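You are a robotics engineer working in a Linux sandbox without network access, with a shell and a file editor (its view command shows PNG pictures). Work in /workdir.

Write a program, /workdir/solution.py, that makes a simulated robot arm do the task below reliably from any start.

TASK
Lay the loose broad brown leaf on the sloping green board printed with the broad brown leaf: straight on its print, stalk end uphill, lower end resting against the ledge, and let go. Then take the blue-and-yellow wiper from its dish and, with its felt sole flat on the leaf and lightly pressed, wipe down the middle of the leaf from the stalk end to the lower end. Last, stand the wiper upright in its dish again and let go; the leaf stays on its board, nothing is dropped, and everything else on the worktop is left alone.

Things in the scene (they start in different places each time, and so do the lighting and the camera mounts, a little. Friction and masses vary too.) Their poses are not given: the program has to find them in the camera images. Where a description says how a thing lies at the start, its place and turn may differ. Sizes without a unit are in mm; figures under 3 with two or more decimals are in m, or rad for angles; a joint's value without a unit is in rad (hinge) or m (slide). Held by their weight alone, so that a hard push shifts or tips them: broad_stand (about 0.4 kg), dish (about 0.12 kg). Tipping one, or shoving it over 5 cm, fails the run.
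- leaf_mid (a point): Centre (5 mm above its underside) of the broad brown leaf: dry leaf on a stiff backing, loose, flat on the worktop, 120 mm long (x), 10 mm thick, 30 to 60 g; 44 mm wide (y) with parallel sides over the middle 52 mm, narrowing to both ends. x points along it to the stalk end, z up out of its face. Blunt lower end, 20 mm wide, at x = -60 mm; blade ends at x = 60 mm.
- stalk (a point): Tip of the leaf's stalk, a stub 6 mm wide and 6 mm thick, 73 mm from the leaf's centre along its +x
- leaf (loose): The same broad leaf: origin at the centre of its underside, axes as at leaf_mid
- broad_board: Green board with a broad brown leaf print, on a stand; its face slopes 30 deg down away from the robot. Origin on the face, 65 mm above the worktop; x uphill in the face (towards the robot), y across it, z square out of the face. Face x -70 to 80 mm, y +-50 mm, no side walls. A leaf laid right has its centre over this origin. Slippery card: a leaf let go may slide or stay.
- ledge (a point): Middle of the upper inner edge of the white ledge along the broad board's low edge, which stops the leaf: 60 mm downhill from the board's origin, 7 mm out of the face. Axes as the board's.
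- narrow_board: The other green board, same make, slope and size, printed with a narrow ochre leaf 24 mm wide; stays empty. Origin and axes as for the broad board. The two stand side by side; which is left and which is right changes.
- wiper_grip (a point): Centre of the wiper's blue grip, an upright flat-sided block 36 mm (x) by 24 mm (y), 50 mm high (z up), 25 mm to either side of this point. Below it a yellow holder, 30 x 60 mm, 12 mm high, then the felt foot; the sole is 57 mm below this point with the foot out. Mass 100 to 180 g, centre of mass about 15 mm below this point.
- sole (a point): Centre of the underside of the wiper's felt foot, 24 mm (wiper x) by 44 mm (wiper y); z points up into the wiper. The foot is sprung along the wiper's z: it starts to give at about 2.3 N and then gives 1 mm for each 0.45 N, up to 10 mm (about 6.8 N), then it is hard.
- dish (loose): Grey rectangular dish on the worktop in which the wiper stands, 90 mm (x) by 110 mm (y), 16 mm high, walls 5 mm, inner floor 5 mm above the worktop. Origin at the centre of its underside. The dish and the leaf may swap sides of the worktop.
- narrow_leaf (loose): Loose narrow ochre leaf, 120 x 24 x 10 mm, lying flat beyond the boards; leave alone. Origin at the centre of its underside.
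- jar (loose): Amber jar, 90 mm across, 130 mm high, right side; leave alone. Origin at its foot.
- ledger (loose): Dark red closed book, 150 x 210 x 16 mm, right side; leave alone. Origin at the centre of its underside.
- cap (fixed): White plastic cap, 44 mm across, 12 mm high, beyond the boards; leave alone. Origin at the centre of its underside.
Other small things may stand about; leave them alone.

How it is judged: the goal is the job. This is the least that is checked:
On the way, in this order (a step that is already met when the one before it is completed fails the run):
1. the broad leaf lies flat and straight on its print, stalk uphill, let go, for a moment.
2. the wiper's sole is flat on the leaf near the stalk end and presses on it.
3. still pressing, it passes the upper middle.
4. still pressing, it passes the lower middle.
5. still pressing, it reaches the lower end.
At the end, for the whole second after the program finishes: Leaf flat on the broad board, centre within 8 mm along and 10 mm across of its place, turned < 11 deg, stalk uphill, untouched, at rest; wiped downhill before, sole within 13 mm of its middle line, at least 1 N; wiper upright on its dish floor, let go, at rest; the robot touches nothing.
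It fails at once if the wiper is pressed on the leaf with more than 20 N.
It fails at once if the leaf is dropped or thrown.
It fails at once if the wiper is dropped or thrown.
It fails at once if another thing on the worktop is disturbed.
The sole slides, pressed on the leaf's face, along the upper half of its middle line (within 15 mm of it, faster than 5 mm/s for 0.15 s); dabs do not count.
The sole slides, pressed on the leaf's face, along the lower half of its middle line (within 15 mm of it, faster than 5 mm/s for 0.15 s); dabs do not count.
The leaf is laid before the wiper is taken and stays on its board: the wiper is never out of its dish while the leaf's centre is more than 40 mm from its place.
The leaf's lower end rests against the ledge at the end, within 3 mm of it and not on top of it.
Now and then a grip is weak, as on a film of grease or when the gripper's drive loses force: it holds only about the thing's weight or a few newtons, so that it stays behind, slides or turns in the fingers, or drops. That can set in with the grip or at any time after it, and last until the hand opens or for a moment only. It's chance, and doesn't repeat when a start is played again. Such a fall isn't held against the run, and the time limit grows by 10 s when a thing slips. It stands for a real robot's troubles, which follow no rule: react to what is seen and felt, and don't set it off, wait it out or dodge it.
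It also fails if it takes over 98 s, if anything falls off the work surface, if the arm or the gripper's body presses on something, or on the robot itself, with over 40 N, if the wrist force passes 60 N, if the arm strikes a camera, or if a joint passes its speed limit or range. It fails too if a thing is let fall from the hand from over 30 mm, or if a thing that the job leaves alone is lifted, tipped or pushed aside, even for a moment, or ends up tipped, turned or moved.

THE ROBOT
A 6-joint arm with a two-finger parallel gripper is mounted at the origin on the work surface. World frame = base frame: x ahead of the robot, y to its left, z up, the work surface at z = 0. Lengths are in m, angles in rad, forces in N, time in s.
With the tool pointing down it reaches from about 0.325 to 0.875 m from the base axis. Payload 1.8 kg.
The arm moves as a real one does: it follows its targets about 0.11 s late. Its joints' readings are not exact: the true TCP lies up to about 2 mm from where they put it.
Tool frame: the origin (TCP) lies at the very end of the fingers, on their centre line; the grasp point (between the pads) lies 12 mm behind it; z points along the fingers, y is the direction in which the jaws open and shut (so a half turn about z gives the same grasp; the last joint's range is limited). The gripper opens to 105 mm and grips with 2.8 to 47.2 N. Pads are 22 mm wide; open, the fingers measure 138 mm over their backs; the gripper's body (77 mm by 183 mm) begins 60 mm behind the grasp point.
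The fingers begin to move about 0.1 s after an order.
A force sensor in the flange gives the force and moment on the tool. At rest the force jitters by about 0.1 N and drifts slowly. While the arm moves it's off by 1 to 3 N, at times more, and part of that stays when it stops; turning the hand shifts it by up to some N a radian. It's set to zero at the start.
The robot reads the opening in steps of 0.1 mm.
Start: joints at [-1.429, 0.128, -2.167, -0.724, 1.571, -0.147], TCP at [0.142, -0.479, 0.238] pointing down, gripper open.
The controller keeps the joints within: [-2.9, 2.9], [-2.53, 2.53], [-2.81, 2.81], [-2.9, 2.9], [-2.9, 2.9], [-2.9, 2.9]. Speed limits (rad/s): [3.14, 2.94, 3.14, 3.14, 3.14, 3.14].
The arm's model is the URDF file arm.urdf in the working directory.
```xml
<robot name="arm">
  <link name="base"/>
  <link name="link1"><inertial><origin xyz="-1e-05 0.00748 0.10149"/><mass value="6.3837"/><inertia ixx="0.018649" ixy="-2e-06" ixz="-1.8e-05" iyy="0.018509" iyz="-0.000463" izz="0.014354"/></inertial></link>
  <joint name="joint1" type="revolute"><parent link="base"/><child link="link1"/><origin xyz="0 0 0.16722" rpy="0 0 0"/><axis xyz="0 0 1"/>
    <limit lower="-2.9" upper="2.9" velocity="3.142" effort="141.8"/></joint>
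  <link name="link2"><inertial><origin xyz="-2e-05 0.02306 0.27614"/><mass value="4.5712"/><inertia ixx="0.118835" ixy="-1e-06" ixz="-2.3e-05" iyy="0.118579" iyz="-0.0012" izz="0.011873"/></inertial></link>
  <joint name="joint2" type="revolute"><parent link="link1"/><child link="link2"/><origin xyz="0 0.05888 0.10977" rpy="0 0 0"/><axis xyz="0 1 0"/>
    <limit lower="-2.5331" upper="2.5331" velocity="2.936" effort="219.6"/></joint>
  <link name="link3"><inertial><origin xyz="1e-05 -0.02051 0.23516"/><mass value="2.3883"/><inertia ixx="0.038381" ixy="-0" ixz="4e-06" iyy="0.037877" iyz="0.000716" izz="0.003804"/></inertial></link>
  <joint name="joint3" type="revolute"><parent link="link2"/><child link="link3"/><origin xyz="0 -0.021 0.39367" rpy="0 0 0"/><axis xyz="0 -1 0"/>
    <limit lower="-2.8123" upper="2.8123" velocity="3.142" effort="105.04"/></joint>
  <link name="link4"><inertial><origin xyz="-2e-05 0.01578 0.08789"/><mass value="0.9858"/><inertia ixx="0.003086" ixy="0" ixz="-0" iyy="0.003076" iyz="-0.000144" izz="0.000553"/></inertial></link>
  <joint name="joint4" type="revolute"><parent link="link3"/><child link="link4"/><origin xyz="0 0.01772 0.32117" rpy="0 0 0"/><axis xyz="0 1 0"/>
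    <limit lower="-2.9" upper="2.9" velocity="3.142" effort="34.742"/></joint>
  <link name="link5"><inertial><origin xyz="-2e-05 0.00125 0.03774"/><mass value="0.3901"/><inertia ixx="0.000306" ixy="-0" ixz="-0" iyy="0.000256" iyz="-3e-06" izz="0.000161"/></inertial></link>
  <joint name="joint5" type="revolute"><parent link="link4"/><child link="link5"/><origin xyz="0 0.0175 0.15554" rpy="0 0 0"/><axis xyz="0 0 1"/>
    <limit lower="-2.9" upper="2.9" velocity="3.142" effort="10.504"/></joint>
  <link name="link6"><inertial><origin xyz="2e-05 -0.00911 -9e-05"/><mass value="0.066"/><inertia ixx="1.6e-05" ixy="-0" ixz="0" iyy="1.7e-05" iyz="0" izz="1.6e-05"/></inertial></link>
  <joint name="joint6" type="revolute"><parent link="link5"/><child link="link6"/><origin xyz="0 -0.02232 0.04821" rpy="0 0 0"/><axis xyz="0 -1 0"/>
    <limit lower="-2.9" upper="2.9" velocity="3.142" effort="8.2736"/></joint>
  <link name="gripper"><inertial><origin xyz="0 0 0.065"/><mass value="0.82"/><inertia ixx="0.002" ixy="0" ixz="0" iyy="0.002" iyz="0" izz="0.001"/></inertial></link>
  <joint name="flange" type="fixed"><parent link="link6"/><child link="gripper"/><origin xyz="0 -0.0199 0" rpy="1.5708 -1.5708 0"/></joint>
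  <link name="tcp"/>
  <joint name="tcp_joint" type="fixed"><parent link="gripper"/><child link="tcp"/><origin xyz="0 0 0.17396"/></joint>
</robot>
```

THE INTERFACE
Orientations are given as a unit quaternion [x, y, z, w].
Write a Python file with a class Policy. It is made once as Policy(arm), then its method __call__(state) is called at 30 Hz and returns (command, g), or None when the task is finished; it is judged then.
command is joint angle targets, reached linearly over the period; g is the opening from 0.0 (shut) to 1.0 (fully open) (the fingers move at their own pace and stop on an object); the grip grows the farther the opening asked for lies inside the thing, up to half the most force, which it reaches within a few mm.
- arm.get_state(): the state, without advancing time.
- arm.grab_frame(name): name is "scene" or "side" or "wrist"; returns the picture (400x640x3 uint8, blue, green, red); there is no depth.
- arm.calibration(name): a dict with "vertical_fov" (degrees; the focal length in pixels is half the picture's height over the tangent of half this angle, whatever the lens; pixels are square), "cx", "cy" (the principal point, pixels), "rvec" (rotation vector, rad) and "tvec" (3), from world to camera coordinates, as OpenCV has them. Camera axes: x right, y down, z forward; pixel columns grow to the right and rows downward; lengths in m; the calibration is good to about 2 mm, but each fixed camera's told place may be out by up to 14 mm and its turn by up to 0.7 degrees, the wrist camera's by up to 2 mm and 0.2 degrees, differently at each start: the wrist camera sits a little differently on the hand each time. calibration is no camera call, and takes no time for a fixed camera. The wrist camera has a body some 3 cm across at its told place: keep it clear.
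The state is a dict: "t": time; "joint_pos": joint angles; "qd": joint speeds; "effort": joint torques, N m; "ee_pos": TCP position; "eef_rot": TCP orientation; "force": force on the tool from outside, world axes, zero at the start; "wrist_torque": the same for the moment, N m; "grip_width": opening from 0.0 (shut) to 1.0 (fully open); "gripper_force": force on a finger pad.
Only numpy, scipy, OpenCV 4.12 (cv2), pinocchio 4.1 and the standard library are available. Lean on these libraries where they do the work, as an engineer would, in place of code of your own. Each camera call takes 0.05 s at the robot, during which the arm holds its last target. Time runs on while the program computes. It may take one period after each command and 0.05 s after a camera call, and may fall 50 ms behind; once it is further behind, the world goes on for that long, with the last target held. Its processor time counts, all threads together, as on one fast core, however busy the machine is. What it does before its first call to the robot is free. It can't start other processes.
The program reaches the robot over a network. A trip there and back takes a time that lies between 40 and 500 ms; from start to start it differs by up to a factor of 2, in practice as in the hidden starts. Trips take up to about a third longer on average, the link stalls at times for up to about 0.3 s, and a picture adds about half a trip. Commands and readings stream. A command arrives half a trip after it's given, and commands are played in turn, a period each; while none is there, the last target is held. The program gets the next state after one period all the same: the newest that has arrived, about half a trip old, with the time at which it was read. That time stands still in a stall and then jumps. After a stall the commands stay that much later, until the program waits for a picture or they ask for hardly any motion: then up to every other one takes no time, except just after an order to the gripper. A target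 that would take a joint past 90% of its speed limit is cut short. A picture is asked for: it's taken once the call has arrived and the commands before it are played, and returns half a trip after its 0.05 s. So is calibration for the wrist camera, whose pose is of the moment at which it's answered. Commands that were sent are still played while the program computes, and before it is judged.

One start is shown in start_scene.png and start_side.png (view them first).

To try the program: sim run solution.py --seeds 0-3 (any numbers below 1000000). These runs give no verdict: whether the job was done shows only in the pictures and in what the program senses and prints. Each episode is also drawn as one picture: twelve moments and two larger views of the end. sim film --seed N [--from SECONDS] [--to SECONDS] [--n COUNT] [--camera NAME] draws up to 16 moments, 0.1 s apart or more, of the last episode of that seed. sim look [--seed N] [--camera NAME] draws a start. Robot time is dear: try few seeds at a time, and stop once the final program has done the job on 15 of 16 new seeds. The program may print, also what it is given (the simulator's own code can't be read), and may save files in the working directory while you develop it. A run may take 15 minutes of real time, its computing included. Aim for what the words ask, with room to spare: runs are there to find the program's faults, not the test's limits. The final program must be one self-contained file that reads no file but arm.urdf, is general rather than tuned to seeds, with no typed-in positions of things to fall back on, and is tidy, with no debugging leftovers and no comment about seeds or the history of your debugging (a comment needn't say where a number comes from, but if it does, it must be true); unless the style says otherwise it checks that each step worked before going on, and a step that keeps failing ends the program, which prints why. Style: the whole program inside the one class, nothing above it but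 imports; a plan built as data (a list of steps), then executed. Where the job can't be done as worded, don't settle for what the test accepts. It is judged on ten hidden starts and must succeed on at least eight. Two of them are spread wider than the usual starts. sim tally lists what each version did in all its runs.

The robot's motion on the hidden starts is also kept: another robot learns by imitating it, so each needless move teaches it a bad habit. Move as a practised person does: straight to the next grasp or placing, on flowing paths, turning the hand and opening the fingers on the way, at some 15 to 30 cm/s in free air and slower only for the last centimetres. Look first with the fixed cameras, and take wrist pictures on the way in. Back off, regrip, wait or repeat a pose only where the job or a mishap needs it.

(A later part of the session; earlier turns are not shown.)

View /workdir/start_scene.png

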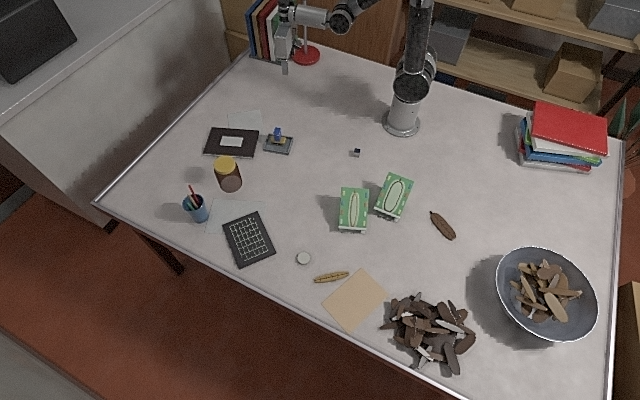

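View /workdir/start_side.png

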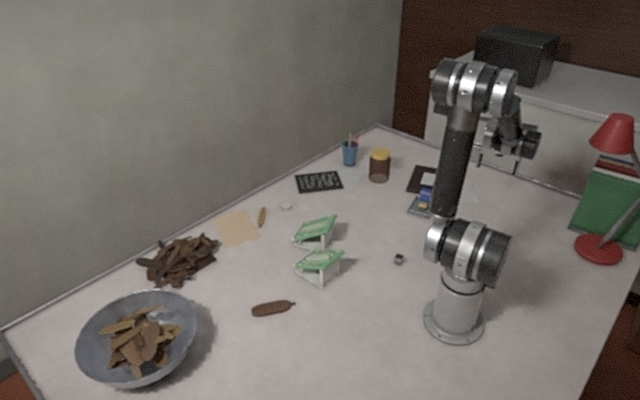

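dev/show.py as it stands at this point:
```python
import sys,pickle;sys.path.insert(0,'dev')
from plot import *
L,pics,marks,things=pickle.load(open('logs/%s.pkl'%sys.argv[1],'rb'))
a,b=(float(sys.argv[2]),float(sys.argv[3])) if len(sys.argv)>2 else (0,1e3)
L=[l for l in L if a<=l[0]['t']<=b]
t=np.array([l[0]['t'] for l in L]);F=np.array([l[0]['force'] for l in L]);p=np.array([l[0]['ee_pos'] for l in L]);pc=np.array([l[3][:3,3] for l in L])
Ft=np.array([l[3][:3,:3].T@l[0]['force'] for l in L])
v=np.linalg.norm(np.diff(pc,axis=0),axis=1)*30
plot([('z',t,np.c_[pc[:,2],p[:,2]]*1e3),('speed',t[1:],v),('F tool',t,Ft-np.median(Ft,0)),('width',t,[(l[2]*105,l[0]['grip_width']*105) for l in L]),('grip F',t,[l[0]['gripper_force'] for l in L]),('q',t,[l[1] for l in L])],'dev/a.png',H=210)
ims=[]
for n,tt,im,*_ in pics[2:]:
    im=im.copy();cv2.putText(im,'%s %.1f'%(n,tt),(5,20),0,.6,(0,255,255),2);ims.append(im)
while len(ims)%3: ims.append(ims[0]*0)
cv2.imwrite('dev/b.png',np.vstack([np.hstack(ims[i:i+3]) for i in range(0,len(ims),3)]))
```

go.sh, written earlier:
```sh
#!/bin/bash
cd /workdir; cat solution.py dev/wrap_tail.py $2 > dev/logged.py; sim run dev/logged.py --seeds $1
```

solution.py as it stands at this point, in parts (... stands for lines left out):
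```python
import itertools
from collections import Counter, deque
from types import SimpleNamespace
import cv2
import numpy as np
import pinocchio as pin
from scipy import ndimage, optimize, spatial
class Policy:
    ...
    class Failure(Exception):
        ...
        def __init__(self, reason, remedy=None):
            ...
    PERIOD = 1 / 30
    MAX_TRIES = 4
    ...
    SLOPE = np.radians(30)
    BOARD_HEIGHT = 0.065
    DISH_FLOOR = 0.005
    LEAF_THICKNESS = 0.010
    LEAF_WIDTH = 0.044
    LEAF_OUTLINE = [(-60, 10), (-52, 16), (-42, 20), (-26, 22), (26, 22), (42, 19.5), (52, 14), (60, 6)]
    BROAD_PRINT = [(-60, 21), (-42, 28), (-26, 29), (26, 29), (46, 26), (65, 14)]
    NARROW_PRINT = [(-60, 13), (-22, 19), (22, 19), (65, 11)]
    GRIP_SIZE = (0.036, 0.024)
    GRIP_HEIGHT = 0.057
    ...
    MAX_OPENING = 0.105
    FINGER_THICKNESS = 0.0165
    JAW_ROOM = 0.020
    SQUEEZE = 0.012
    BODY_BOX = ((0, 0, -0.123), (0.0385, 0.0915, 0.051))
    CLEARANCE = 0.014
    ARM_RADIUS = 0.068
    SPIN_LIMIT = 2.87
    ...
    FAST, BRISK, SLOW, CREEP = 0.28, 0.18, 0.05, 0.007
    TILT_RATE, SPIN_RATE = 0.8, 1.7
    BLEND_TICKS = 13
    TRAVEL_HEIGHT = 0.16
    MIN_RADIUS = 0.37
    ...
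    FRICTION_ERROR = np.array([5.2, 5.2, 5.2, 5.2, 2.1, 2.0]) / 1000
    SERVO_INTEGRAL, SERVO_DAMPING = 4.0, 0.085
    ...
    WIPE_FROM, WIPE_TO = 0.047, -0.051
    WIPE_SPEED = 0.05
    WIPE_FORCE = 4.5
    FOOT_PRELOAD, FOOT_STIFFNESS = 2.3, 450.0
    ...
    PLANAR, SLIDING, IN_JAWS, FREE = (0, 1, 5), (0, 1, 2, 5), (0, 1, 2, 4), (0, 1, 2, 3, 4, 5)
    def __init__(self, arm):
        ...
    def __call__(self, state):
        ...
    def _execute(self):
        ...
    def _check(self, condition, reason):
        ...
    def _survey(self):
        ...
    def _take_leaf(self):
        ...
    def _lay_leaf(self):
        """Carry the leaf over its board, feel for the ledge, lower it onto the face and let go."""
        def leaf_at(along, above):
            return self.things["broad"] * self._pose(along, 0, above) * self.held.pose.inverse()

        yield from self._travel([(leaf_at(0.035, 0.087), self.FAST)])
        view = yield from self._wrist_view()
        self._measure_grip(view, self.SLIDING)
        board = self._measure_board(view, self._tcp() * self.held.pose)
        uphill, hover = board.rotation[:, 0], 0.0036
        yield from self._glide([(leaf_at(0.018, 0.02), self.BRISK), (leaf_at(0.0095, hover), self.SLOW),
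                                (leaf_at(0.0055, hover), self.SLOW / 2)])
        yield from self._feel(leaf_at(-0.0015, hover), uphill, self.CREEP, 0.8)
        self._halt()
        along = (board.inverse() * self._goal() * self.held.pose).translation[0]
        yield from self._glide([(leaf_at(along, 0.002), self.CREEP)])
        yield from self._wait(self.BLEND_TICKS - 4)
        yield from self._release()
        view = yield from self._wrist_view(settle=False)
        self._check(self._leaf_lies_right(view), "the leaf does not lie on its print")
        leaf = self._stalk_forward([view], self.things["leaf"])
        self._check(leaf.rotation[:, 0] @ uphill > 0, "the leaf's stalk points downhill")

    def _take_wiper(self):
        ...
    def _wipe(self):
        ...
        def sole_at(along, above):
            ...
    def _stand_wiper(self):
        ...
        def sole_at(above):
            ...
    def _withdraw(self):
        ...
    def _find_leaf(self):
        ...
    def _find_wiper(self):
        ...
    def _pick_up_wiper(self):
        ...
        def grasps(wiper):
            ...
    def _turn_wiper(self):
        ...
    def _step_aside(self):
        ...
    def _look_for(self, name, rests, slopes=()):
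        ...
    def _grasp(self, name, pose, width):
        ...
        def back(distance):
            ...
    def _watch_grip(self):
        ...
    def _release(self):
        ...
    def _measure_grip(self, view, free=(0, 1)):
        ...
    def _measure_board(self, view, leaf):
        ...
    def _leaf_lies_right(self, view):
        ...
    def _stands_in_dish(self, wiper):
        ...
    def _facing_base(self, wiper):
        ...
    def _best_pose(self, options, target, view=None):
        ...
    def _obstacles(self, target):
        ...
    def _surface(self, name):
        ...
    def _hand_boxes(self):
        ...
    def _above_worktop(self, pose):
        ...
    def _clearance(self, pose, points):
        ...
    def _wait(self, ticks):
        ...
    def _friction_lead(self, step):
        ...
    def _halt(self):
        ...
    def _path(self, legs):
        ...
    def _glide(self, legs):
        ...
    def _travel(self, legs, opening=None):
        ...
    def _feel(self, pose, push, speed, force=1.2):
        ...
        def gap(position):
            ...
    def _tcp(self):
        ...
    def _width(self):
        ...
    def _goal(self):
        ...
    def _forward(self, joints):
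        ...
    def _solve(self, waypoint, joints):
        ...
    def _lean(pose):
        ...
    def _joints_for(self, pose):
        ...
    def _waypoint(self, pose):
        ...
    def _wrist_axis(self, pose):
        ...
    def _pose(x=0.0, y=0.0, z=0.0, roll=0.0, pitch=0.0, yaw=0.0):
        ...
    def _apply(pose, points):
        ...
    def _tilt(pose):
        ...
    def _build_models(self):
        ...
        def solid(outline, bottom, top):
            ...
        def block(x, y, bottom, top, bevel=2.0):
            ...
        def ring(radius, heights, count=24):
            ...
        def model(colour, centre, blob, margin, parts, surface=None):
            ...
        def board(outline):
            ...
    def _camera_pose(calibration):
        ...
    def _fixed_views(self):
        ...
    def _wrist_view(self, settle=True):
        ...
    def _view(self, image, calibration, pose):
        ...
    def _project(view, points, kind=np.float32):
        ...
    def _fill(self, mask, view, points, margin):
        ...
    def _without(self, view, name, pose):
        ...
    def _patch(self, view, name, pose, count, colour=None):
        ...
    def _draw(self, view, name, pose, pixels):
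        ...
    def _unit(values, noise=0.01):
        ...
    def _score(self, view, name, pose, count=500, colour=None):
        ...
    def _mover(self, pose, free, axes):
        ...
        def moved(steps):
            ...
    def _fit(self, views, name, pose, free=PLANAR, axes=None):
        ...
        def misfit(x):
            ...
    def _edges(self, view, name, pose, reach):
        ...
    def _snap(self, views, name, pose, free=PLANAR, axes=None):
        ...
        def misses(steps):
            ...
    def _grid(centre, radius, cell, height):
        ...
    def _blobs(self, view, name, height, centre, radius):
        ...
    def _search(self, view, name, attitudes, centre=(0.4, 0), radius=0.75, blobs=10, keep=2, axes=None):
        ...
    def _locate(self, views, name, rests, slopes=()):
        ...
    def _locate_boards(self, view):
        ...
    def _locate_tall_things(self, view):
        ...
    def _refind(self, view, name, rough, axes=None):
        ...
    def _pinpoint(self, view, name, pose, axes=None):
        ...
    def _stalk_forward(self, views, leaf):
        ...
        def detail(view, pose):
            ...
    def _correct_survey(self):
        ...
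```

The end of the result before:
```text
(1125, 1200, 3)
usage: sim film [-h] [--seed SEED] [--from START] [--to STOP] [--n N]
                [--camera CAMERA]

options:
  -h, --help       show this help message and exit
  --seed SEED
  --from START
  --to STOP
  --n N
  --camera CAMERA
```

```bash
cd /workdir && for s in 200 201 202 203; do sim film --seed $s --from 18 --to 26 --n 12 --camera wrist; done; python - <<'E'
import pickle,numpy as np,glob,os
for fn in sorted(glob.glob('logs/*.pkl'),key=os.path.getmtime):
    L,pics,marks,T=pickle.load(open(fn,'rb'))
    t=np.array([l[0]['t'] for l in L]);F=np.array([l[0]['force'] for l in L]);n=np.linalg.norm(F,axis=1);k=n.argmax()
    m=[x for x in marks if x[1]<=t[k]][-1]
    print(fn,'%.1f N at %.1f'%(n[k],t[k]),m[0],'+%.1f'%(t[k]-m[1]),F[k].round(1),'w %.1f'%(L[k][0]['grip_width']*105),'z %.0f'%(L[k][0]['ee_pos'][2]*1e3))
E
```

```text
picture: /workdir/pics/part_2_200.png
picture: /workdir/pics/part_3_201.png
picture: /workdir/pics/part_4_202.png
picture: /workdir/pics/part_5_203.png
logs/67126.pkl 16.9 N at 10.2 lay leaf +5.2 [-0.   9.8 13.8] w 43.5 z 68
logs/85372.pkl 8.9 N at 4.1 take leaf +4.0 [-4.8 -7.5 -0.3] w 64.0 z 158
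logs/79881.pkl 9.7 N at 10.0 lay leaf +4.7 [1.  0.4 9.7] w 48.9 z 69
logs/57404.pkl 11.3 N at 12.0 lay leaf +6.6 [-0.5 -0.2 11.3] w 43.7 z 62
logs/53068.pkl 12.5 N at 11.6 lay leaf +4.4 [ 0.1 -5.1 11.4] w 45.2 z 62
logs/98066.pkl 25.6 N at 12.7 lay leaf +7.7 [-6.6 -2.1 24.6] w 43.5 z 61
logs/97995.pkl 20.1 N at 12.4 lay leaf +7.4 [-6.4 -2.6 18.8] w 43.5 z 62
logs/29834.pkl 15.9 N at 13.0 lay leaf +5.8 [-5.5  5.2 14. ] w 43.5 z 68
logs/30876.pkl 11.9 N at 12.2 lay leaf +5.5 [-0.2  2.7 11.6] w 44.0 z 69
logs/17352.pkl 9.7 N at 27.0 wipe +5.0 [-2.4 -6.2  7. ] w 23.8 z 125
logs/74393.pkl 12.7 N at 46.0 take leaf +3.2 [-1.3 -2.8 12.3] w 64.0 z 66
logs/98873.pkl 11.4 N at 11.0 lay leaf +6.2 [-3.5 -2.5 10.5] w 43.5 z 68
logs/41548.pkl 10.0 N at 21.2 lay leaf +5.6 [-3.2  0.8  9.4] w 48.0 z 71
```

View /workdir/pics/part_2_200.png

```bash
cd /workdir && cat dev/tr.py; python dev/tr.py 97995 10.5 13.3 2; python dev/tr.py 29834 11.3 13.7 2
```

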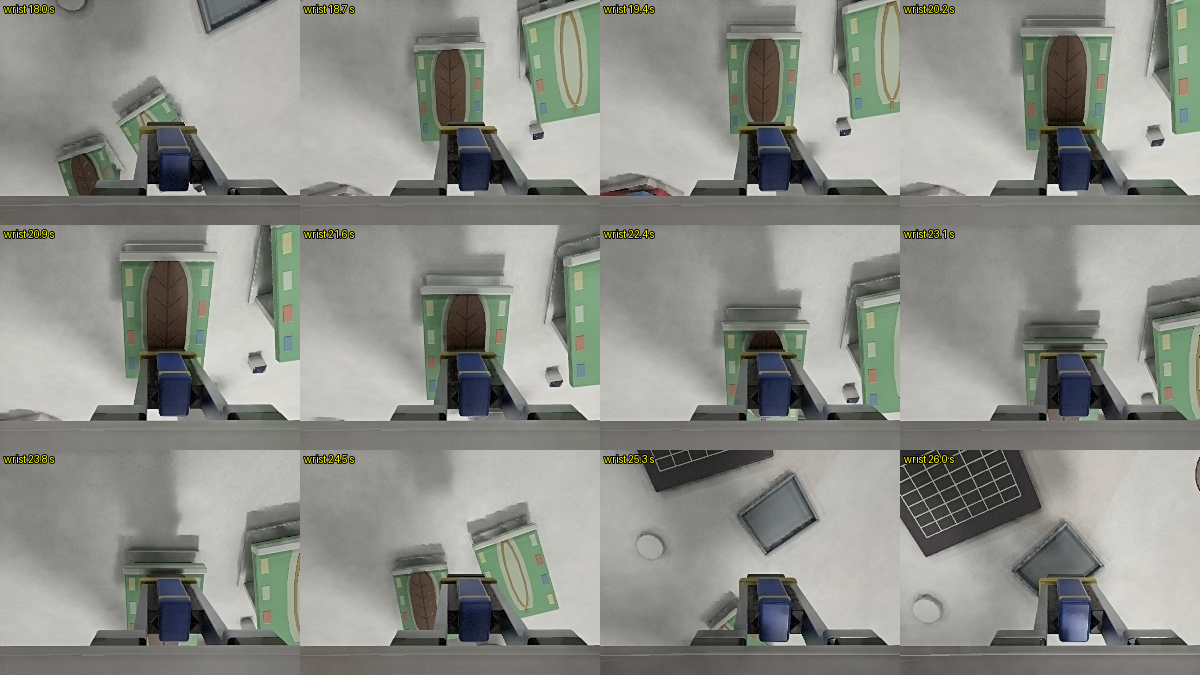

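```text
import pickle,numpy as np,sys
np.set_printoptions(precision=1,suppress=True,linewidth=170)
L,pics,marks,T=pickle.load(open('logs/%s.pkl'%sys.argv[1],'rb'));B=np.linalg.inv(T['broad']);a,b=map(float,sys.argv[2:4]);k=int(sys.argv[4]) if len(sys.argv)>4 else 1
for st,q,g,C in [l for l in L if a<l[0]['t']<b][::k]:
    print('%.2f'%st['t'],(B@C)[:3,3]*1e3,(B@np.r_[st['ee_pos'],1])[:3]*1e3,B[:3,:3]@st['force'],'%.1f %.1f'%(st['grip_width']*105,st['gripper_force']))
10.53 [-9.  -0.5  4.5] [-3.2 -0.8  6.7] [ 3.6  1.  -0.1] 43.5 23.6
10.58 [-9.4 -0.5  4.5] [-3.9 -0.7  4.5] [ 3.5  1.1 -0.6] 43.5 23.6
10.66 [-9.9 -0.5  4.5] [-5.4 -0.9  3.6] [ 3.5  0.7 -0.8] 43.5 23.6
10.71 [-10.4  -0.5   4.5] [-6.4 -1.3  4. ] [ 3.1  1.2 -0.3] 43.5 23.6
10.79 [-10.8  -0.5   4.5] [-7.7 -1.6  4.7] [ 3.3  0.5 -0.5] 43.5 23.6
10.86 [-11.3  -0.5   4.5] [-8.1 -0.8  4.6] [ 3.1  1.1 -0.8] 43.5 23.6
10.92 [-11.7  -0.5   4.5] [-8.5 -0.4  4.7] [ 3.5  0.7 -0.4] 43.5 23.6
10.94 [-12.2  -0.5   4.5] [-8.7 -0.3  4.7] [ 3.7  1.  -0.6] 43.5 23.6
10.94 [-12.5  -0.5   4.5] [-8.7 -0.3  4.7] [ 3.7  1.  -0.6] 43.5 23.6
11.12 [-11.9  -0.5   4.5] [-10.   -0.3   4.7] [ 4.7  1.2 -0.7] 43.5 23.6
11.19 [-10.5  -0.5   4.5] [-10.5  -0.3   4.6] [ 4.6  1.1 -0.4] 43.5 23.6
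11.26 [-10.5  -0.5   4.5] [-10.9  -0.4   4.6] [ 4.6  0.8 -0.4] 43.5 23.6
11.32 [-10.5  -0.5   4.5] [-11.4  -0.5   4.6] [ 4.4  1.3 -0.2] 43.5 23.6
11.38 [-10.5  -0.5   4.3] [-11.8  -0.5   4.6] [ 4.2  1.6 -0.5] 43.5 23.6
11.46 [-10.5  -0.5   4. ] [-12.3  -0.5   4.5] [ 4.4  1.6 -0.2] 43.5 23.6
11.50 [-10.5  -0.5   3.6] [-12.4  -0.5   4.5] [ 3.2  1.2 -0.7] 43.5 23.6
11.59 [-10.5  -0.5   3.1] [-12.4  -0.5   4.5] [ 3.1  1.1 -0.4] 43.5 23.6
11.66 [-10.5  -0.5   2.7] [-11.4  -0.2   4. ] [ 3.4  1.6 -0.4] 43.5 23.6
11.72 [-10.5  -0.5   2.2] [-10.9  -0.1   4.4] [ 3.1  1.1 -0.4] 43.5 23.6
11.79 [-10.5  -0.5   1.8] [-10.8  -0.2   4.9] [ 2.8  1.2 -0.3] 43.5 23.6
11.85 [-10.5  -0.5   1.3] [-10.7  -0.1   4.8] [ 3.1  1.1 -0.6] 43.5 23.6
11.92 [-10.5  -0.5   0.8] [-10.6  -0.1   4.5] [ 3.1  1.  -0.7] 43.5 23.6
11.98 [-10.5  -0.5   0.4] [-10.6   0.    4.1] [ 3.4  1.  -0.6] 43.5 23.6
12.06 [-10.5  -0.5  -0.1] [-10.7   0.    3.9] [3.4 1.3 1. ] 43.5 23.6
12.12 [-10.5  -0.5   2.6] [-10.9  -0.    3.9] [3.5 1.1 2. ] 43.5 23.6
12.19 [-10.5  -0.5   3.9] [-10.8  -0.4   3.6] [3.4 1.6 3.1] 43.5 23.6
12.24 [-10.5  -0.5   3.9] [-10.6  -0.7   3.2] [3.8 1.2 3.5] 43.5 23.6
12.32 [-10.5  -0.5   3.9] [-10.4  -1.1   2.7] [6.5 2.6 6.9] 43.5 23.6
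12.39 [-10.5  -0.5   3.9] [-10.5  -1.1   2.6] [11.4  3.1 11.1] 43.5 23.6
12.45 [-10.5  -0.5   3.9] [-10.5  -1.1   2.6] [14.5  3.5 13.4] 43.5 23.6
12.53 [-10.5  -0.5   3.9] [-10.5  -1.1   2.6] [13.8  3.4 13.2] 43.5 23.6
12.57 [-10.5  -0.5   3.9] [-10.5  -1.2   2.7] [6.2 1.4 5.3] 43.5 23.6
12.65 [-10.5  -0.5   3.9] [-9.8 -0.9  2.5] [ 3.3  1.  -0.3] 46.6 0.0
12.72 [-10.5  -0.5   3.9] [-9.5 -0.9  2.7] [ 3.1  1.3 -0.2] 56.7 0.0
13.28 [-10.5  -0.5   4.1] [-10.   -1.3   4.3] [ 3.2  1.3 -0.5] 64.0 0.0
11.34 [16.1 -0.3 20. ] [25.4 -2.1 53.7] [ 0.8 -4.8 -2.4] 43.5 23.6
11.40 [14.4 -0.2 15.9] [22.7 -1.4 43.9] [ 0.6 -4.5 -1.6] 43.5 23.6
11.45 [12.9 -0.1 12.8] [20.6 -0.9 36. ] [ 0.8 -3.8 -1.8] 43.5 23.6
11.54 [11.4 -0.1 10. ] [17.2 -0.3 24.4] [ 0.8 -3.4 -1.6] 43.5 23.6
11.61 [ 9.9 -0.1  7.7] [15.2 -0.  18.8] [ 1.  -4.2 -2.4] 43.5 23.6
11.68 [ 8.4 -0.1  6.3] [13.5  0.1 15. ] [ 0.9 -3.5 -1.9] 43.5 23.6
11.74 [ 7.  -0.1  5.6] [12.   0.1 12.3] [ 1.  -3.5 -1.8] 43.5 23.6
11.81 [ 5.8 -0.1  5.4] [10.7  0.1 10. ] [ 1.2 -3.4 -1.5] 43.5 23.6
11.88 [ 5.  -0.1  5.4] [9.2 0.3 8.2] [ 1.1 -3.2 -1.4] 43.5 23.6
11.92 [ 4.3 -0.1  5.4] [8.4 0.3 7.1] [ 1.2 -3.9 -1.7] 43.5 23.6
12.01 [ 3.9 -0.1  5.4] [7.4 0.2 4.6] [ 1.2 -3.9 -2.5] 43.5 23.6
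12.07 [ 3.4 -0.1  5.4] [6.2 0.4 4.6] [ 0.8 -3.3 -1.8] 43.5 23.6
12.14 [ 2.9 -0.1  5.4] [4.9 0.2 5.3] [ 1.  -3.7 -1.7] 43.5 23.6
12.20 [ 2.5 -0.1  5.4] [ 4.1 -0.1  5.7] [ 1.1 -4.1 -1.7] 43.5 23.6
12.28 [ 2.  -0.1  5.4] [ 3.6 -0.2  5.8] [ 1. -4. -2.] 43.5 23.6
12.32 [ 1.6 -0.1  5.4] [ 3.2 -0.2  5.8] [ 1.3 -3.8 -1.8] 43.5 23.6
12.41 [ 1.3 -0.1  5.4] [ 2.8 -0.3  5.7] [ 2.4 -3.9 -1.6] 43.5 23.6
12.47 [ 1.3 -0.1  5.3] [ 2.4 -0.2  5.5] [ 1.8 -4.  -1.4] 43.5 23.6
12.54 [ 1.3 -0.1  5.1] [ 1.8 -0.2  5.5] [ 2.2 -4.1 -1.5] 43.5 23.6
12.61 [ 1.3 -0.1  4.7] [ 1.4 -0.2  5.4] [ 2.4 -3.8 -1.4] 43.5 23.6
12.68 [ 1.3 -0.1  4. ] [ 1.3 -0.2  5.2] [ 2.3 -3.9 -1.6] 43.5 23.6
12.74 [ 1.3 -0.1  3.3] [ 1.3 -0.2  5.2] [ 2.4 -4.1 -1.8] 43.5 23.6
12.81 [ 1.3 -0.1  2.7] [ 1.3 -0.2  5.1] [ 2.4 -3.7 -1.6] 43.5 23.6
12.88 [ 1.3 -0.1  2.4] [ 1.  -0.1  5.1] [ 1.9 -3.8 -1.7] 43.5 23.6
12.93 [ 1.3 -0.1  2.3] [ 0.8 -0.1  4.8] [ 2.4 -3.6 -1.3] 43.5 23.6
13.01 [ 1.3 -0.1  2.3] [ 0.7 -0.1  4.5] [11.3 -5.7  9.6] 43.5 23.6
13.07 [ 1.3 -0.1  2.3] [ 0.6 -0.1  4.5] [11.  -5.5  8.8] 43.5 23.6
13.12 [ 1.3 -0.1  2.3] [ 0.6 -0.1  4.5] [11.3 -5.2  9.2] 43.5 23.6
13.21 [ 1.3 -0.1  2.3] [ 0.6 -0.2  4.2] [ 0.6 -4.1 -1.6] 45.0 0.0
13.25 [ 1.3 -0.1  2.3] [ 0.5 -0.1  4.2] [ 0.7 -3.3 -0.2] 50.0 0.0
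13.32 [ 1.3 -0.1  2.3] [ 0.5 -0.3  3.6] [ 0.7 -3.6 -1.1] 60.4 0.0
13.66 [ 1.3 -0.1  3. ] [ 1.2 -0.8  2.2] [ 1.  -3.9 -1.5] 64.0 0.2
```

```bash
cd /workdir && cp solution.py dev/v27.py && python - <<'E'
s=open('solution.py').read()
a='''        yield from self._glide([(leaf_at(along, 0.002), self.CREEP)])
'''
b='''        yield from self._glide([(leaf_at(along + 0.001, 0.002), self.CREEP)])  # eased off, or it jams on the ledge
'''
assert a in s
open('solution.py','w').write(s.replace(a,b))
E
dev/go.sh 200; dev/go.sh 203
```

```text
seed 200: ran (30.99 s, 0.68 s of it while the program computed)
  peaks (forces smoothed over 0.04 s; joint_speed as a share of its limit): {'wrist_N': 13.23, 'joint_speed': 0.54}
  printed:
    0.0 -- survey
    id 38146
       locate leaf 2 [482.9, 205.4, 0.0, 0.0, -0.0, 142.6] [0.95, 0.53]
       locate wiper 2 [634.3, -283.5, 5.0, 0.0, -0.0, 136.0] [0.95, 0.34]
    0.1 -- take leaf
       best [0.0, 0.0, -1.5, 2.9, 0.0, 0.0] clear -0 -> 4
    6.2 -- lay leaf
       grip [0.6, 0.5, -1.0, -0.0, 0.0, 0.2] 0.88->0.87
       10.78 feel: short of the end by 3.5
       leaf on board True [0.0, 0.0, 0.0, 0.0, 0.0, 0.0] share 0.89
    11.8 -- take wiper
       wiper vs home [0.0, 0.0, 0.0, 0.0, 0.0, 0.0]
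       best [0.0, 0.0, 0.0, 0.0, 0.0, 0.0] clear 31 -> 31
    16.3 -- wipe
       grip [1.2, -0.3, 0.0, 0.0, 0.0, -0.0] 0.93->0.92
       leaf on board True [0.0, 0.0, 0.0, 0.0, 0.0, 0.0] share 0.97
       20.29 feel: short of the end by 6.8
       grip [2.1, 0.2, 0.0, 0.0, 0.0, -0.0] 0.87->0.91
    23.1 -- stand wiper
       best [0.0, 0.0, 0.0, -0.0, -0.0, 0.0] clear 42 -> 42
       grip [-1.2, 0.4, -0.0, 0.0, 0.0, -0.0] 0.87->0.90
       27.41 feel: short of the end by None
       28.01 feel: short of the end by 4.1
       wiper vs home [-2.8, -0.6, 0.0, 0.0, -0.0, 1.1]
    28.5 -- withdraw
    29.3 s: done.
seed 200 drawn, picture: /workdir/pics/film_28_200.png
1 run
seed 203: ran (32.59 s, 0.6 s of it while the program computed)
  peaks (forces smoothed over 0.04 s; joint_speed as a share of its limit): {'wrist_N': 15.46, 'joint_speed': 0.46}
  printed:
    0.1 -- survey
    id 10222
       locate leaf 2 [610.4, 339.4, 0.0, 0.0, -0.0, 19.5] [0.96, 0.84]
       locate wiper 2 [516.3, -246.9, 5.0, 0.0, 0.0, -0.7] [0.93, 0.35]
    0.1 -- take leaf
       best [0.0, 0.0, 0.0, 0.0, 0.0, 0.0] clear 63 -> 63
    7.2 -- lay leaf
       grip [0.9, -0.0, -1.9, -0.0, -0.0, -0.1] 0.78->0.80
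       12.20 feel: short of the end by 1.9
       leaf on board True [0.0, 0.0, 0.0, 0.0, 0.0, 0.0] share 0.86
    13.6 -- take wiper
       wiper vs home [0.0, 0.0, 0.0, 0.0, -0.0, 0.0]
       best [0.0, 0.0, 0.0, -0.0, 0.0, 0.0] clear 31 -> 31
    17.9 -- wipe
       grip [0.9, 1.5, -4.8, -0.0, 1.6, 0.0] 0.91->0.93
       leaf on board True [0.0, 0.0, 0.0, 0.0, 0.0, 0.0] share 0.96
       21.36 feel: short of the end by 4.2
       grip [0.1, -0.3, 0.0, -0.0, 0.0, 0.0] 0.95->0.94
    24.6 -- stand wiper
       best [0.0, 0.0, 0.0, 0.0, 0.0, 0.0] clear 44 -> 44
       grip [0.3, 0.2, 0.0, 0.0, 0.0, 0.0] 0.89->0.89
       28.38 feel: short of the end by None
       29.25 feel: short of the end by 3.4
       wiper vs home [-3.6, 1.3, 0.0, 0.0, 0.0, 3.1]
    30.0 -- withdraw
    30.9 s: done.
seed 203 drawn, picture: /workdir/pics/film_29_203.png
1 run
```

```bash
cd /workdir && python dev/tr.py 38146 10.3 11.8 2; echo; python dev/tr.py 10222 11.5 13.4 2; python dev/show.py 10222
```

View /workdir/dev/a.png

View /workdir/dev/b.png

```text
10.32 [ 5.7 -0.   7.8] [7.3 0.7 7.7] [ 2.5  0.6 -0.6] 43.4 23.6
10.39 [ 5.2 -0.   7.8] [6.3 0.6 8.3] [ 3.   0.7 -0.9] 43.4 23.6
10.46 [ 4.7 -0.   7.8] [5.8 0.5 8.4] [ 2.7  0.5 -0.7] 43.4 23.6
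10.53 [ 4.3 -0.   7.8] [5.4 0.7 8.4] [ 2.9  0.7 -1.3] 43.4 23.6
10.58 [ 3.8 -0.   7.8] [5.1 0.7 8.3] [ 2.9  0.2 -1.2] 43.4 23.6
10.66 [ 3.3 -0.   7.8] [4.6 0.6 8.2] [ 2.8  0.5 -1. ] 43.4 23.6
10.72 [ 2.9 -0.   7.8] [4.2 0.6 8.1] [ 2.8  0.5 -1. ] 43.4 23.6
10.78 [ 2.6 -0.   7.8] [3.9 0.6 7.9] [ 4.1  0.4 -0.9] 43.4 23.6
10.85 [ 2.7 -0.   7.8] [3.5 0.5 7.8] [ 4.7  0.2 -1. ] 43.4 23.6
10.92 [ 2.7 -0.   7.7] [3.  0.5 7.8] [6.4 0.4 0.7] 43.4 23.6
10.98 [ 2.8 -0.   7.5] [2.6 0.4 8. ] [6.9 0.3 2. ] 43.4 23.6
11.05 [ 3.  -0.   7.2] [2.5 0.4 8. ] [6.9 0.4 2.4] 43.4 23.6
11.11 [ 3.3 -0.   6.9] [2.5 0.4 8. ] [7.1 0.4 2.7] 43.4 23.6
11.19 [ 3.4 -0.   6.6] [2.4 0.4 8.1] [7.2 0.6 1.3] 43.4 23.6
11.26 [ 3.6 -0.   6.4] [2.2 0.4 8.3] [4.4 0.6 1.8] 43.4 23.6
11.32 [ 3.6 -0.   6.3] [2.1 0.4 8.1] [8.3 1.5 8.1] 43.4 23.6
11.38 [ 3.6 -0.   6.2] [2.1 0.4 8.1] [10.4  1.6  9. ] 43.4 23.6
11.45 [ 3.6 -0.   6.2] [2.1 0.4 8.1] [11.4  2.   9.1] 43.4 23.6
11.53 [ 3.6 -0.   6.2] [2.1 0.4 8.1] [12.3  1.8  9. ] 43.4 23.6
11.58 [ 3.6 -0.   6.2] [2.1 0.4 7.9] [ 3.2  0.7 -1.2] 47.6 0.0
11.66 [ 3.6 -0.   6.3] [2.1 0.4 8. ] [ 2.7  0.7 -0.6] 58.8 0.0

11.54 [3.7 1.8 6.2] [5.8 2.2 7. ] [-2.2  1.2  0.3] 43.5 23.6
11.60 [3.2 1.8 6.2] [5.4 2.2 6.9] [-2.2  1.   0.8] 43.5 23.6
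11.68 [2.7 1.8 6.2] [5.3 2.2 6.4] [-2.   1.1  0.5] 43.5 23.6
11.74 [2.3 1.8 6.2] [4.9 2.2 6.3] [-1.9  0.9  0.4] 43.5 23.6
11.78 [1.8 1.8 6.2] [4.5 2.2 6.3] [-1.8  0.7  0.3] 43.5 23.6
11.78 [1.3 1.8 6.2] [4.5 2.2 6.3] [-1.8  0.7  0.3] 43.5 23.6
11.78 [0.9 1.8 6.2] [4.5 2.2 6.3] [-1.8  0.7  0.3] 43.5 23.6
11.78 [0.6 1.8 6.2] [4.5 2.2 6.3] [-1.8  0.7  0.3] 43.5 23.6
12.07 [0.5 1.8 6.2] [2.6 2.3 6.1] [-1.   0.9  0.7] 43.5 23.6
12.13 [0.4 1.8 6.2] [2.3 2.3 6. ] [-1.2  1.1  0.7] 43.5 23.6
12.20 [0.4 1.8 6.2] [2.2 2.4 6.1] [-1.   1.2  0.5] 43.5 23.6
12.28 [0.4 1.8 6.2] [1.8 2.4 6.3] [-1.3  0.9  0.4] 43.5 23.6
12.34 [0.5 1.8 6.1] [1.3 2.1 6.4] [-0.8  1.6  0.7] 43.5 23.6
12.39 [0.6 1.8 5.9] [1.  1.7 6.4] [0.7 2.3 2.4] 43.5 23.6
12.47 [0.8 1.8 5.6] [0.5 1.3 6.7] [0.9 1.7 3.2] 43.5 23.6
12.53 [1.  1.8 5.3] [0.3 1.3 6.8] [1.7 1.3 3.9] 43.5 23.6
12.61 [1.2 1.8 4.9] [0.3 1.3 6.8] [1.8 1.3 3.8] 43.5 23.6
12.66 [1.3 1.8 4.7] [0.3 1.3 6.8] [1.8 1.2 4.3] 43.5 23.6
12.74 [1.4 1.8 4.7] [0.3 1.3 6.8] [1.6 1.4 4.4] 43.5 23.6
12.81 [1.4 1.8 4.6] [0.3 1.3 6.8] [2.  1.3 7.6] 43.5 23.6
12.88 [1.4 1.8 4.6] [0.2 1.3 6.7] [ 7.6  0.7 12.1] 43.5 23.6
12.94 [1.4 1.8 4.6] [0.2 1.3 6.7] [ 7.9  0.7 12.8] 43.5 23.6
13.01 [1.4 1.8 4.6] [0.2 1.3 6.7] [ 8.2  0.9 12.7] 43.5 23.6
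13.07 [1.4 1.8 4.6] [0.2 1.3 6.7] [ 8.   1.  12.4] 43.5 23.6
13.12 [1.4 1.8 4.6] [0.2 1.2 6.5] [-1.7  1.3  2.3] 44.2 0.0
13.18 [1.4 1.8 4.6] [0.4 1.2 6.1] [-1.7  1.2  1.5] 52.6 0.0
```

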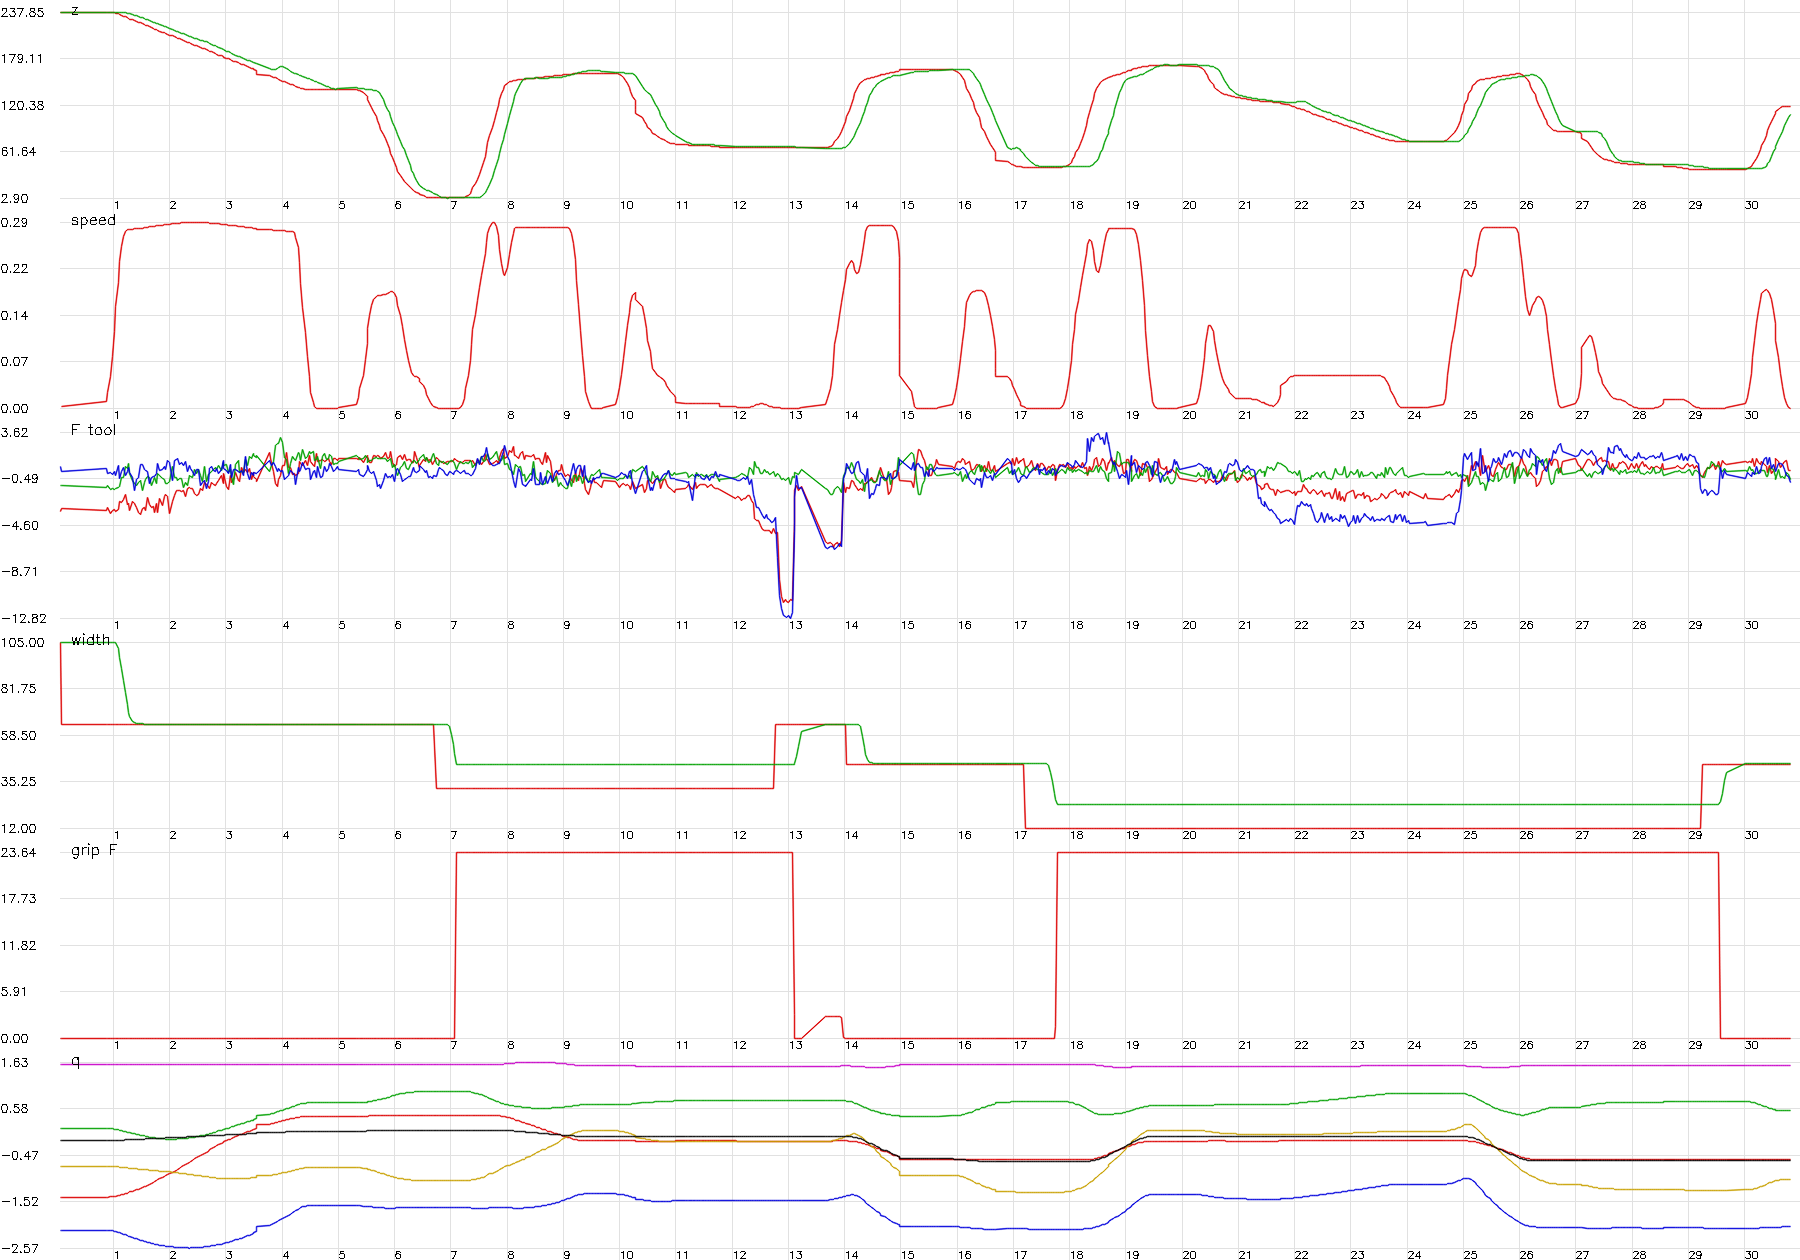

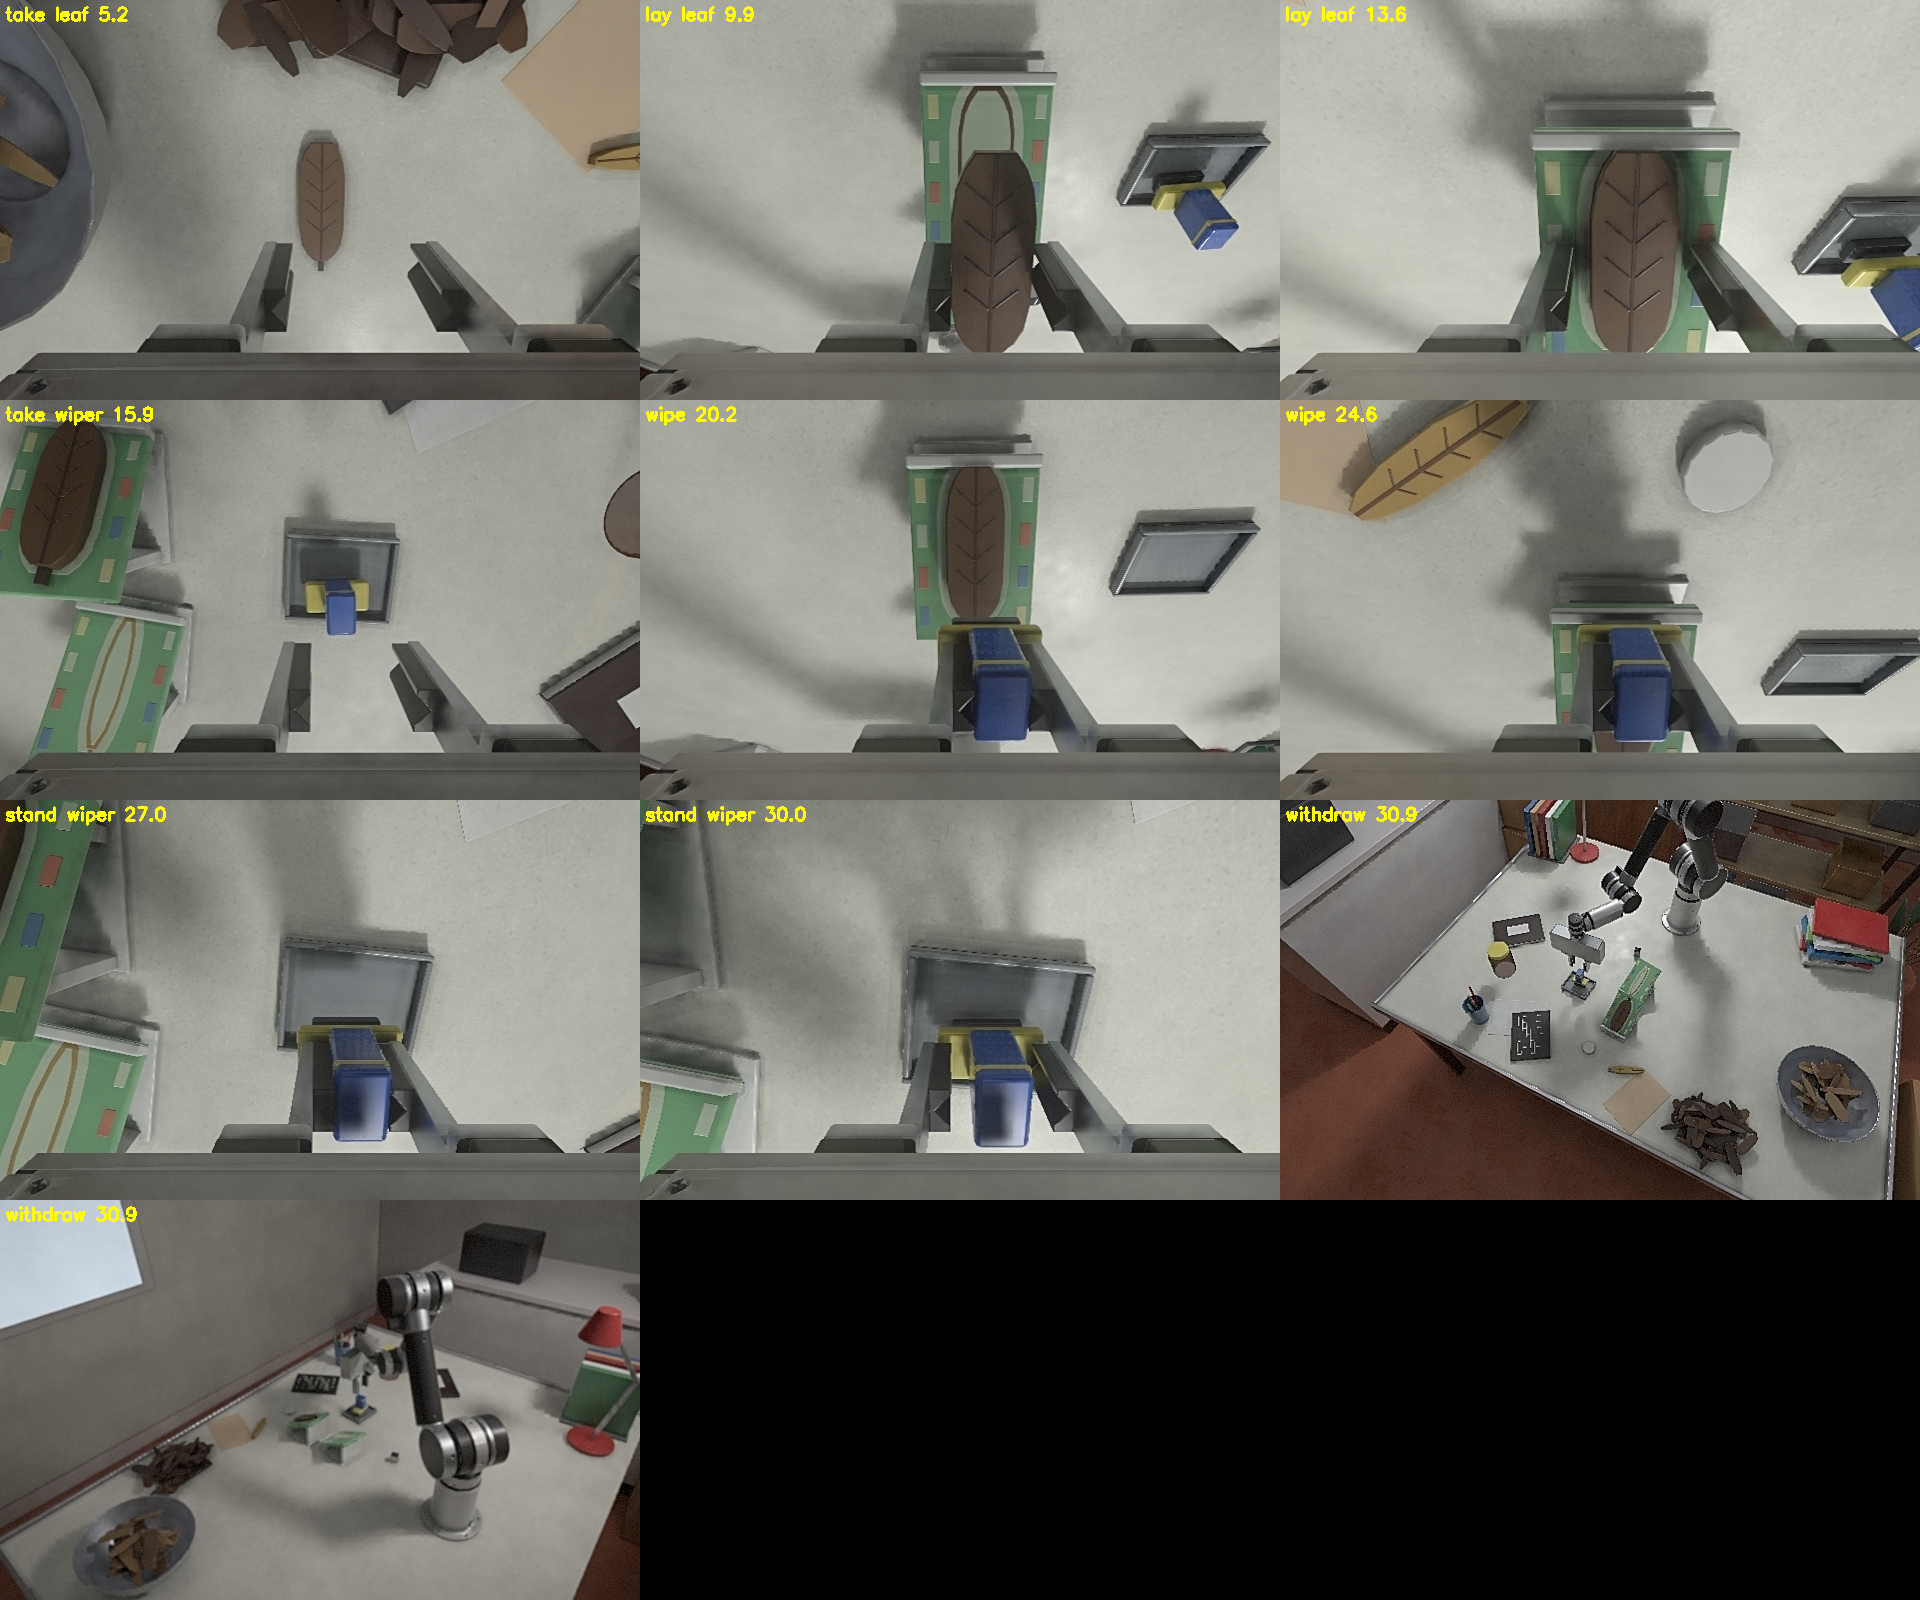

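```bash
cd /workdir && cp dev/v27.py solution.py && python - <<'E'
import pickle,numpy as np,glob,os
np.set_printoptions(precision=1,suppress=True,linewidth=200)
for fn in sorted(glob.glob('logs/*.pkl'),key=os.path.getmtime)[2:]:
    L,pics,marks,T=pickle.load(open(fn,'rb'))
    t=np.array([l[0]['t'] for l in L]);F=np.array([l[0]['force'] for l in L]);z=np.array([l[0]['ee_pos'][2] for l in L])*1e3;zc=np.array([l[3][2,3] for l in L])*1e3;w=np.array([l[0]['grip_width']*105 for l in L])
    h=np.where((abs(w-24)<1))[0]
    a,b=h[0],h[-1]
    if b-a>400: continue
    print(fn,'grasp z %.1f  release z %.1f'%(z[a+2],z[b]))
    if '38146' in fn or '10222' in fn:
        for k in range(b-54,b,3): print('   %.2f %.1f %.1f'%(t[k],zc[k],z[k]),F[k])
E
```

```text
logs/79881.pkl grasp z 41.7  release z 40.9
logs/57404.pkl grasp z 41.4  release z 39.2
logs/53068.pkl grasp z 47.8  release z 46.3
logs/97995.pkl grasp z 42.4  release z 42.3
logs/29834.pkl grasp z 42.4  release z 41.5
logs/30876.pkl grasp z 42.4  release z 41.4
logs/17352.pkl grasp z 43.0  release z 42.1
logs/41548.pkl grasp z 42.5  release z 41.6
logs/38146.pkl grasp z 41.8  release z 35.4
   26.38 55.2 78.7 [-0.3 -0.7 -0.2]
   26.48 49.4 66.9 [ 0.2 -0.3 -0.9]
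   26.58 46.1 53.9 [ 0.1  0.4 -1.7]
   26.68 44.1 46.8 [-0.1  0.2 -2.1]
   26.77 42.6 44.3 [ 0.  -0.  -1.7]
   26.88 41.4 43.7 [ 0.   0.1 -1. ]
   26.98 40.6 42.9 [-0.1 -0.2 -1.1]
   27.08 40.4 42.0 [ 0.4 -0.4 -1. ]
   27.18 40.4 41.2 [-0.  -0.1 -1.1]
   27.27 40.4 40.6 [ 0.3  0.1 -1.6]
   27.38 40.4 40.6 [-0.3 -0.1 -1.2]
   27.48 40.3 40.6 [ 0.3 -0.7 -1.5]
   27.58 39.9 40.6 [-0.  -0.5 -1.7]
   27.68 38.9 40.6 [-0.2 -0.1 -1.2]
   27.77 37.6 40.6 [-0.4 -0.2 -1.2]
   27.88 36.2 39.5 [-0.  -0.4 -1.1]
   27.98 34.9 37.9 [ 0.3 -0.9  1.9]
   28.08 34.9 36.6 [ 0.7 -0.7  1.6]
logs/10222.pkl grasp z 42.3  release z 39.9
   27.75 47.8 51.5 [ 3.7 -1.3 -2.5]
   27.83 46.5 49.6 [ 4.3 -1.2 -1.7]
   27.93 45.7 49.2 [ 3.6 -1.2 -1.2]
   28.05 45.5 48.3 [ 3.7 -1.4 -1.4]
   28.14 45.5 47.0 [ 4.1 -1.1 -1.3]
   28.24 45.5 45.8 [ 4.1 -1.1 -1.2]
   28.35 45.5 45.2 [ 3.9 -1.2 -1.5]
   28.45 45.4 45.2 [ 3.8 -1.2 -1.4]
   28.55 45.0 45.2 [ 4.1 -1.3 -1.5]
   28.56 44.0 45.2 [ 3.6 -0.9 -1. ]
   28.56 42.7 45.2 [ 3.6 -0.9 -1. ]
   28.85 41.3 45.2 [ 3.8 -1.4 -1.2]
   28.95 40.0 45.2 [ 3.9 -1.2 -1.4]
   29.05 39.3 43.9 [ 3.9 -1.1 -1.5]
   29.14 39.0 43.0 [ 4.  -1.3 -0.9]
   29.25 39.0 42.1 [ 3.  -0.9  1.9]
   29.35 39.0 41.0 [ 3.8 -1.6  2. ]
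   29.44 39.0 40.2 [ 4.2 -1.9  1.7]
```

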